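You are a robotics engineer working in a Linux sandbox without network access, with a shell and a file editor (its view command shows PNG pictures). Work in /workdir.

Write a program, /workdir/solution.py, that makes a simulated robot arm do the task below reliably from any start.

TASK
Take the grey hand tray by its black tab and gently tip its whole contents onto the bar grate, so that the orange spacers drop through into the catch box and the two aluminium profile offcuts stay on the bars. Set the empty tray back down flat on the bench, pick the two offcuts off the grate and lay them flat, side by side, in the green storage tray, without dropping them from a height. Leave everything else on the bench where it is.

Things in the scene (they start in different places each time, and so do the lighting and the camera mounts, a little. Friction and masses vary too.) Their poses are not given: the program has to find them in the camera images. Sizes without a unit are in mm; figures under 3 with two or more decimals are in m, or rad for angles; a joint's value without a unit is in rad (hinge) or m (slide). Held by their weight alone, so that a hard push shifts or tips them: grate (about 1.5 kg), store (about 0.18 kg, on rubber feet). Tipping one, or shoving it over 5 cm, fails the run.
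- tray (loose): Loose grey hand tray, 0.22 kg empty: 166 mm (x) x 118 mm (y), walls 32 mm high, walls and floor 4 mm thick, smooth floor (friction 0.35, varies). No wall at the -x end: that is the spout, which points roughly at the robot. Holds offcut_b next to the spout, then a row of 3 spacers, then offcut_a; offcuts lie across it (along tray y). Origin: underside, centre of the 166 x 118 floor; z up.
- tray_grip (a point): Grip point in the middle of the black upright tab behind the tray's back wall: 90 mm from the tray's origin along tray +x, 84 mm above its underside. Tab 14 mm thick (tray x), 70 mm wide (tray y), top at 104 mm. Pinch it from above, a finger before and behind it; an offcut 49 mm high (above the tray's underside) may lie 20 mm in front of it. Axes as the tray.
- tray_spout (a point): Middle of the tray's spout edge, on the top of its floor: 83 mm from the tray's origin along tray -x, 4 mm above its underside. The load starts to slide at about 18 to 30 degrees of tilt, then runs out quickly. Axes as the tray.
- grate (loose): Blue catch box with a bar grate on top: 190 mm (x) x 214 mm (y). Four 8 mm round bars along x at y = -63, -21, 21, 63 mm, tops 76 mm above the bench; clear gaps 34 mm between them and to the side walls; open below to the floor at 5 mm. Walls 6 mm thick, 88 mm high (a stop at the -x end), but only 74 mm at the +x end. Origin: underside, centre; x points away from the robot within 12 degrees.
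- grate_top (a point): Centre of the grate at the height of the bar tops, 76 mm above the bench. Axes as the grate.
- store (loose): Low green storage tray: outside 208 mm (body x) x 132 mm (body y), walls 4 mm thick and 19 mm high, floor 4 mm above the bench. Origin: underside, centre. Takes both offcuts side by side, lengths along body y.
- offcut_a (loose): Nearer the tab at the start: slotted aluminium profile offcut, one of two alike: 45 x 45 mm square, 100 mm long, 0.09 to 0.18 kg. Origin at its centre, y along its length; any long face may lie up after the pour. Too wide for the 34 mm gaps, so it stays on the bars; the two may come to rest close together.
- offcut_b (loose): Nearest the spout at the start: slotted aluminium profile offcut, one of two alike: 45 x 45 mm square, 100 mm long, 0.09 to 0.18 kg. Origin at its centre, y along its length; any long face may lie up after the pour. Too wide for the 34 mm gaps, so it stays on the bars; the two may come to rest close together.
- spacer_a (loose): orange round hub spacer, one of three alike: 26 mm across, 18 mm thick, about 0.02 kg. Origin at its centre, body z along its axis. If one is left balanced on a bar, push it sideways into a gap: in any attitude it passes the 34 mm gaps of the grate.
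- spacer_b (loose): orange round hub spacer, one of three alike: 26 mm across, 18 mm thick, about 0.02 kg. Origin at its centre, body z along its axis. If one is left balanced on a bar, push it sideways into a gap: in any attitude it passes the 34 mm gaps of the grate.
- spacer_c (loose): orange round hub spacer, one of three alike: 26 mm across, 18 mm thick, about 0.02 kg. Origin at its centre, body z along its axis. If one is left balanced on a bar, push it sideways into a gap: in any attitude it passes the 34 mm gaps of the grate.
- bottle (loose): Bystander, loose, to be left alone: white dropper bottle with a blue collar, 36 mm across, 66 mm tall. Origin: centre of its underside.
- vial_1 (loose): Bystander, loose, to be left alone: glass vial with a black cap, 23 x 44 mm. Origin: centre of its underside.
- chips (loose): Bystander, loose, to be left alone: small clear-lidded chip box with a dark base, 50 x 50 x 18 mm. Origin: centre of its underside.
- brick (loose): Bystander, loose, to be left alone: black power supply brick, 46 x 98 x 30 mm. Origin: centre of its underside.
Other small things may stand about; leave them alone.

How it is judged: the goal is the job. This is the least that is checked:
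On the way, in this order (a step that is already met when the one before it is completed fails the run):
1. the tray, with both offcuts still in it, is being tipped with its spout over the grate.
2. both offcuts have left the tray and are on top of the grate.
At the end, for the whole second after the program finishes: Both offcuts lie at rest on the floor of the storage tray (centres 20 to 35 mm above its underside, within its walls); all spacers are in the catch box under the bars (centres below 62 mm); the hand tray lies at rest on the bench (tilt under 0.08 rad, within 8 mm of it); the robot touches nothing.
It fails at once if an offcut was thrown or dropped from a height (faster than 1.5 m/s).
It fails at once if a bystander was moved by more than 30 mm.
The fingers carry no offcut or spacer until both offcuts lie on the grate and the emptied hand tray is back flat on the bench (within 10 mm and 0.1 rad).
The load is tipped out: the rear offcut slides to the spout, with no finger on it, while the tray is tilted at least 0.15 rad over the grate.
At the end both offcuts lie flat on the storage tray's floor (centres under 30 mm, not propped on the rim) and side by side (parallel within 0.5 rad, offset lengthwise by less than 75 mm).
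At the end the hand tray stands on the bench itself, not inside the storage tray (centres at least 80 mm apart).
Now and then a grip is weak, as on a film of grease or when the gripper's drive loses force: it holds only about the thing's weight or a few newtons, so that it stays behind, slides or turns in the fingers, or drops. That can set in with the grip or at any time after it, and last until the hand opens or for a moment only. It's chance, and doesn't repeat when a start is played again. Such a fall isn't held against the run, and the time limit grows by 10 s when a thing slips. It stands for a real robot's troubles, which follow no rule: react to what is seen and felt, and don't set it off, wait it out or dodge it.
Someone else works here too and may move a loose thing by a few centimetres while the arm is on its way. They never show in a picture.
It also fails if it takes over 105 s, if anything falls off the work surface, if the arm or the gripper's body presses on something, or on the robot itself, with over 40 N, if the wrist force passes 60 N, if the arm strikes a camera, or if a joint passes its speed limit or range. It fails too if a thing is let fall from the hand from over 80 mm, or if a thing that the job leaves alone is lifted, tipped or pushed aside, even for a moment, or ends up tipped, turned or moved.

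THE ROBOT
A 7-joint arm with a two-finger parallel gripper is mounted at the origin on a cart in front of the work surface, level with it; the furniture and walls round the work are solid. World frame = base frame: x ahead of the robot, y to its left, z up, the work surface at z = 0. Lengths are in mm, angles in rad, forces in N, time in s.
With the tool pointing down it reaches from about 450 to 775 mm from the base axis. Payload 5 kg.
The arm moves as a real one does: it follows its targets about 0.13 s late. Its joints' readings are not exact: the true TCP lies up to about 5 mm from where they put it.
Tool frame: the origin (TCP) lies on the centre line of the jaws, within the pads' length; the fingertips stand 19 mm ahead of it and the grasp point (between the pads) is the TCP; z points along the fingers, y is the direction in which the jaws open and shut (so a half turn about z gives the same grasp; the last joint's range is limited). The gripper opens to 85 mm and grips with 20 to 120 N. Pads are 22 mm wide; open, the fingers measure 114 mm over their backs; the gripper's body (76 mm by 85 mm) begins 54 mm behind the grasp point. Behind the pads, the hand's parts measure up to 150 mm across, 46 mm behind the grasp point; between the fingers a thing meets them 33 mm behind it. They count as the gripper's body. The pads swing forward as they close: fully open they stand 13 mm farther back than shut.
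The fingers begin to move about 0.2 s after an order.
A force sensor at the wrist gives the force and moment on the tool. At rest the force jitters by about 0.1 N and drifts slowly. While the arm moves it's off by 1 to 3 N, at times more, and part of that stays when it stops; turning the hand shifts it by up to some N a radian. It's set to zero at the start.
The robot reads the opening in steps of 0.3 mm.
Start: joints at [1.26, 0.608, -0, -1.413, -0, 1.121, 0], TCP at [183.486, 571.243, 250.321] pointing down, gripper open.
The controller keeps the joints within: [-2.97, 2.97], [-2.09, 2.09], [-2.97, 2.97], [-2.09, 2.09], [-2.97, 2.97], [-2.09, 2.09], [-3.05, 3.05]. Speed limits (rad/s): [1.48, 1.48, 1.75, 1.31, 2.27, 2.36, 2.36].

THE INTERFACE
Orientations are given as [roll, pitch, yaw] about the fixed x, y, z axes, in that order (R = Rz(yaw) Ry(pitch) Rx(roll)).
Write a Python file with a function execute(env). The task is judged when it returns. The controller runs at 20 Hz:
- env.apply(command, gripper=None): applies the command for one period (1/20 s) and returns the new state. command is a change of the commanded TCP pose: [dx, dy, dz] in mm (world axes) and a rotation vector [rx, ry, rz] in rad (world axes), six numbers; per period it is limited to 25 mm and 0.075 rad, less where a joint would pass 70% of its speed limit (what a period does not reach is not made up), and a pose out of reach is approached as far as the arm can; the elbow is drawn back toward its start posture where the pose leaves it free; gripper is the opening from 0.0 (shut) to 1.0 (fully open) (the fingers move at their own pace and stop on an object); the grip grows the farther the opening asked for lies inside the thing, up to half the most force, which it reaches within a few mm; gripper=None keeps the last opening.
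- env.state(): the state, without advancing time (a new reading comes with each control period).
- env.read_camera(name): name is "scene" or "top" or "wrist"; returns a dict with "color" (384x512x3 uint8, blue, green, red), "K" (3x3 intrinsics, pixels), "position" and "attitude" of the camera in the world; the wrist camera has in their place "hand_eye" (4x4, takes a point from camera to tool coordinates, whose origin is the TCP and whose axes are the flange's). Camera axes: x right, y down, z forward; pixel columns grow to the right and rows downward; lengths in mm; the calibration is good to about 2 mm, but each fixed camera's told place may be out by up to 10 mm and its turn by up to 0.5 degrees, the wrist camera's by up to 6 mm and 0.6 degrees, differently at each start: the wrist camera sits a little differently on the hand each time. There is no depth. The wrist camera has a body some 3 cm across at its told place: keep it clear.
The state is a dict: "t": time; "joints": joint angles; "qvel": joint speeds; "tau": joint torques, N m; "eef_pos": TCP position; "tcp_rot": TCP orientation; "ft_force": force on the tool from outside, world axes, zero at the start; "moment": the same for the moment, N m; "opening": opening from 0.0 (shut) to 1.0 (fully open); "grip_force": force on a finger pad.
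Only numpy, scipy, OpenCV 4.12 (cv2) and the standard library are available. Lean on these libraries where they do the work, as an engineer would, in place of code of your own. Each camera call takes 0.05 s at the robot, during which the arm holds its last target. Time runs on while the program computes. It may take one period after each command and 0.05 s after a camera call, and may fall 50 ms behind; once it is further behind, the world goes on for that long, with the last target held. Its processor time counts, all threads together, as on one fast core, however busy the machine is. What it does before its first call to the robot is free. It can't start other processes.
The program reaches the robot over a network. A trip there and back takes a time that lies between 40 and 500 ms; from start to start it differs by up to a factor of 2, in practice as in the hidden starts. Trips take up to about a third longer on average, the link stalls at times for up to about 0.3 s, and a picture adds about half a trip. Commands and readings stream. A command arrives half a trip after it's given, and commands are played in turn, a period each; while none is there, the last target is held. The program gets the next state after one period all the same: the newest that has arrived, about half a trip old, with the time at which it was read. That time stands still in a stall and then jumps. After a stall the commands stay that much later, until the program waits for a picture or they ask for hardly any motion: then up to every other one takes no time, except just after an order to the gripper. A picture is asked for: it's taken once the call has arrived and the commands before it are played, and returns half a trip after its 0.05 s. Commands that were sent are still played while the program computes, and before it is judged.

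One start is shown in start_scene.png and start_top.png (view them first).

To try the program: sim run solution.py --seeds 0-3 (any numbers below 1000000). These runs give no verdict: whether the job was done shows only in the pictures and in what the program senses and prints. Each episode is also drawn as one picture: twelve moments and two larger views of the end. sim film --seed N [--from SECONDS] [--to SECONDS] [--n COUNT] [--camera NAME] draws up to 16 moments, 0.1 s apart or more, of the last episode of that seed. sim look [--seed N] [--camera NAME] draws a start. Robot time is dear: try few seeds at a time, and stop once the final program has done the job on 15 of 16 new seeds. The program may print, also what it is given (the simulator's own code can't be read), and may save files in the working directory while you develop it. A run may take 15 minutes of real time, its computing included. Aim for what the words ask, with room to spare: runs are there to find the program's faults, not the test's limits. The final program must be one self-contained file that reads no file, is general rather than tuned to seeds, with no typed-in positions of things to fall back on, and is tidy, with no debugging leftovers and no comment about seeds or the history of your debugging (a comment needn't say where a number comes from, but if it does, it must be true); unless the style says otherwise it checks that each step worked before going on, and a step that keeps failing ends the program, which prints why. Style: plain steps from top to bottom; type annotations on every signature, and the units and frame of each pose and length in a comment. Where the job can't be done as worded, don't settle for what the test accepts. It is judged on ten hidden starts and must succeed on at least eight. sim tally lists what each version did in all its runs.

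View /workdir/start_scene.png

View /workdir/start_top.png

```bash
cd /workdir; ls -la; sim --help; sim run --help; sim film --help; sim look --help; nproc; python3 -V; python3 -c "import numpy, scipy, cv2; print(numpy.__version__, scipy.__version__, cv2.__version__)"
```

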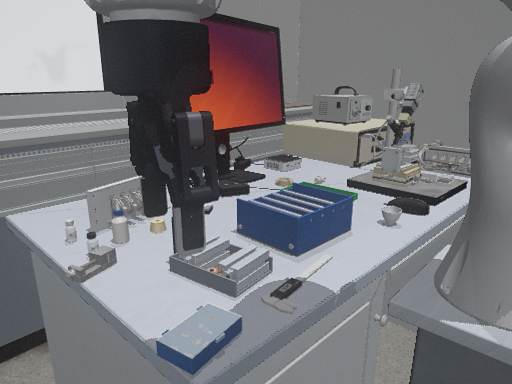

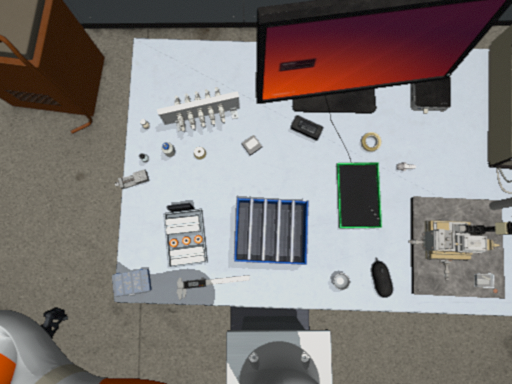

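```text
total 584
drwxr-xr-x  3 agent agent   4096 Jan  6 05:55 .
drwxr-xr-x 23 root  root    4096 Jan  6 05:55 ..
drwxr-xr-x  2 agent agent   4096 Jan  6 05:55 pics
-rw-r--r--  1 agent agent 305760 Jan  1  1970 start_scene.png
-rw-r--r--  1 agent agent 276647 Jan  1  1970 start_top.png
usage: sim [-h] {run,look,film,tally} ...

positional arguments:
  {run,look,film,tally}

options:
  -h, --help            show this help message and exit
usage: sim run [-h] [--seeds SEEDS] [--film] program

positional arguments:
  program

options:
  -h, --help     show this help message and exit
  --seeds SEEDS
  --film
usage: sim film [-h] [--seed SEED] [--from START] [--to STOP] [--n N]
                [--camera CAMERA]

options:
  -h, --help       show this help message and exit
  --seed SEED
  --from START
  --to STOP
  --n N
  --camera CAMERA
usage: sim look [-h] [--seed SEED] [--camera CAMERA]

options:
  -h, --help       show this help message and exit
  --seed SEED
  --camera CAMERA
4
Python 3.13.15
2.3.5 1.16.1 4.12.0
```

```bash
cd /workdir; mkdir -p dev data; cat > dev/cap.py <<'E'
import numpy as np, cv2, pickle, time, os
def execute(env):
    s=env.state(); print(s)
    out={'s':s}
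    for n in ['top','scene','wrist']:
        c=env.read_camera(n); out[n]=c
        print(n,{k:(np.round(v,3).tolist()) for k,v in c.items() if k!='color'}, env.state()['t'])
    i=len(os.listdir('/workdir/data'))
    pickle.dump(out,open('/workdir/data/cap_%d_%d.pkl'%(i,os.getpid()),'wb'))
E
time sim run dev/cap.py --seeds 0-3; ls data pics; sim tally
```

```text
seed 0: ran (2.22 s)
  peaks (forces smoothed over 0.04 s; joint_speed as a share of its limit): {'wrist_N': 0.03, 'joint_speed': 0.0}
  printed:
    {'t': 0.0, 'joints': array([ 1.25999467e+00,  6.07797186e-01,  1.01642577e-05, -1.41319755e+00,
            3.72737572e-08,  1.12058699e+00,  1.00283123e-05]), 'qvel': array([-3.74830065e-03, -1.47932007e-03, -3.23472696e-03,  4.72233827e-06,
            1.81955755e-03,  5.84538139e-03,  5.97687334e-04]), 'tau': array([-4.99450422e-03, -5.82762458e+01, -5.40686501e-01,  2.38236935e+01,
           -6.43060961e-01,  1.40124776e-02,  6.10789190e-03]), 'eef_pos': array([183.48560712, 571.24810193, 250.32366383]), 'tcp_rot': array([-3.14158682e+00, -1.09208714e-05,  1.25999297e+00]), 'ft_force': array([0., 0., 0.]), 'moment': array([-0.00263328, -0.0017033 , -0.00396087]), 'grip_force': 0.0, 'opening': 1.001592505854801}
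    top {'K': [[435.893, 0.0, 250.685], [0.0, 435.893, 194.501], [0.0, 0.0, 1.0]], 'position': [405.32, 96.478, 1383.315], 'attitude': [-3.011, -0.002, -1.571]} 0.2
    scene {'K': [[384.631, 0.0, 250.327], [0.0, 384.631, 196.348], [0.0, 0.0, 1.0]], 'position': [-66.121, 727.506, 341.99], 'attitude': [-1.86, 0.026, -2.412]} 0.5083
    wrist {'K': [[332.28, 0.0, 262.181], [0.0, 332.28, 191.471], [0.0, 0.0, 1.0]], 'hand_eye': [[0.001, -0.956, -0.293, 73.161], [1.0, 0.001, -0.001, -8.819], [0.001, -0.293, 0.956, -123.934], [0.0, 0.0, 0.0, 1.0]]} 0.825
seed 1: ran (1.92 s)
  peaks (forces smoothed over 0.04 s; joint_speed as a share of its limit): {'wrist_N': 0.03, 'joint_speed': 0.0}
  printed:
    {'t': 0.0, 'joints': array([ 1.26000110e+00,  6.07803081e-01,  1.19408534e-06, -1.41320396e+00,
            1.85427054e-06,  1.12060401e+00, -2.68525606e-06]), 'qvel': array([-3.18362092e-03, -4.52357412e-05,  4.13261682e-03,  3.34533992e-03,
            2.30428244e-03,  2.91425275e-03,  1.70399785e-03]), 'tau': array([-4.10195529e-03, -5.82696044e+01, -5.37493733e-01,  2.38315994e+01,
           -6.37144876e-01,  1.65632450e-02,  6.00390525e-03]), 'eef_pos': array([183.48369098, 571.23997165, 250.31782125]), 'tcp_rot': array([-3.14159030e+00,  1.83896357e-05,  1.26000396e+00]), 'ft_force': array([0., 0., 0.]), 'moment': array([ 0.00390862, -0.00894275,  0.0026458 ]), 'grip_force': 0.0, 'opening': 1.001592505854801}
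    top {'K': [[435.893, 0.0, 250.685], [0.0, 435.893, 194.501], [0.0, 0.0, 1.0]], 'position': [400.149, 87.298, 1375.656], 'attitude': [-3.035, -0.002, -1.59]} 0.15
    scene {'K': [[384.631, 0.0, 250.327], [0.0, 384.631, 196.348], [0.0, 0.0, 1.0]], 'position': [-48.219, 747.059, 340.829], 'attitude': [-1.864, 0.007, -2.372]} 0.35
    wrist {'K': [[332.28, 0.0, 262.181], [0.0, 332.28, 191.471], [0.0, 0.0, 1.0]], 'hand_eye': [[0.001, -0.956, -0.293, 73.161], [1.0, 0.001, -0.001, -8.817], [0.001, -0.293, 0.956, -123.937], [0.0, 0.0, 0.0, 1.0]]} 0.5667
seed 2: ran (2.08 s)
  peaks (forces smoothed over 0.04 s; joint_speed as a share of its limit): {'wrist_N': 0.03, 'joint_speed': 0.0}
  printed:
    {'t': 0.0, 'joints': array([ 1.26000976e+00,  6.07803301e-01,  5.33096904e-06, -1.41319815e+00,
           -5.14372911e-06,  1.12060917e+00,  1.60137155e-06]), 'qvel': array([ 0.00252042,  0.00149547,  0.00227749, -0.00281046,  0.00182759,
            0.00094392,  0.00051033]), 'tau': array([-5.11431783e-03, -5.82757005e+01, -5.47419847e-01,  2.38236211e+01,
           -6.41241476e-01,  1.44632208e-02, -1.07584487e-03]), 'eef_pos': array([183.47859742, 571.24283236, 250.31977895]), 'tcp_rot': array([3.14159107e+00, 1.79674139e-05, 1.26001477e+00]), 'ft_force': array([0., 0., 0.]), 'moment': array([ 0.00098437,  0.00513554, -0.00279701]), 'grip_force': 0.0, 'opening': 1.001592505854801}
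    top {'K': [[435.893, 0.0, 250.685], [0.0, 435.893, 194.501], [0.0, 0.0, 1.0]], 'position': [389.928, 77.86, 1408.993], 'attitude': [-3.013, 0.008, -1.601]} 0.2417
    scene {'K': [[384.631, 0.0, 250.327], [0.0, 384.631, 196.348], [0.0, 0.0, 1.0]], 'position': [-72.068, 730.429, 346.617], 'attitude': [-1.871, 0.0, -2.386]} 0.475
    wrist {'K': [[332.28, 0.0, 262.181], [0.0, 332.28, 191.471], [0.0, 0.0, 1.0]], 'hand_eye': [[0.001, -0.956, -0.293, 73.158], [1.0, 0.001, -0.001, -8.803], [0.001, -0.293, 0.956, -123.946], [0.0, 0.0, 0.0, 1.0]]} 0.7083
seed 3: ran (1.86 s)
  peaks (forces smoothed over 0.04 s; joint_speed as a share of its limit): {'wrist_N': 0.03, 'joint_speed': 0.0}
  printed:
    {'t': 0.0, 'joints': array([ 1.26000352e+00,  6.07802144e-01, -1.09340092e-06, -1.41319888e+00,
            1.05112308e-05,  1.12060062e+00,  3.62960414e-06]), 'qvel': array([ 5.04745199e-04,  2.25759409e-03, -7.98715613e-04, -1.91137460e-03,
           -4.32532780e-05, -2.36644666e-03,  6.75947986e-06]), 'tau': array([ 1.62844616e-03, -5.82728643e+01, -5.43952440e-01,  2.38175558e+01,
           -6.41414140e-01,  1.83180628e-02,  7.38999627e-03]), 'eef_pos': array([183.48246419, 571.24389268, 250.32021006]), 'tcp_rot': array([-3.14158381e+00,  8.99164994e-06,  1.25999442e+00]), 'ft_force': array([0., 0., 0.]), 'moment': array([-0.00260136, -0.00361636, -0.00553004]), 'grip_force': 0.0, 'opening': 1.001592505854801}
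    top {'K': [[435.893, 0.0, 250.685], [0.0, 435.893, 194.501], [0.0, 0.0, 1.0]], 'position': [404.713, 77.683, 1403.067], 'attitude': [-3.028, 0.002, -1.583]} 0.1417
    scene {'K': [[384.631, 0.0, 250.327], [0.0, 384.631, 196.348], [0.0, 0.0, 1.0]], 'position': [-61.213, 743.009, 351.17], 'attitude': [-1.856, -0.023, -2.371]} 0.3333
    wrist {'K': [[332.28, 0.0, 262.181], [0.0, 332.28, 191.471], [0.0, 0.0, 1.0]], 'hand_eye': [[0.001, -0.956, -0.293, 73.159], [1.0, 0.001, -0.001, -8.813], [0.001, -0.293, 0.956, -123.935], [0.0, 0.0, 0.0, 1.0]]} 0.5083
4 run
data:
cap_0_893.pkl
cap_1_891.pkl
cap_2_892.pkl
cap_3_896.pkl

pics:
version 1, dev/cap.py: 4 runs, on seeds 0-3; peak wrist force 0 N, highest fall 0 mm, largest shift of a thing to be left alone 0 mm
The program as it stands hasn't run.

real	0m16.490s
user	0m0.040s
sys	0m0.020s
```

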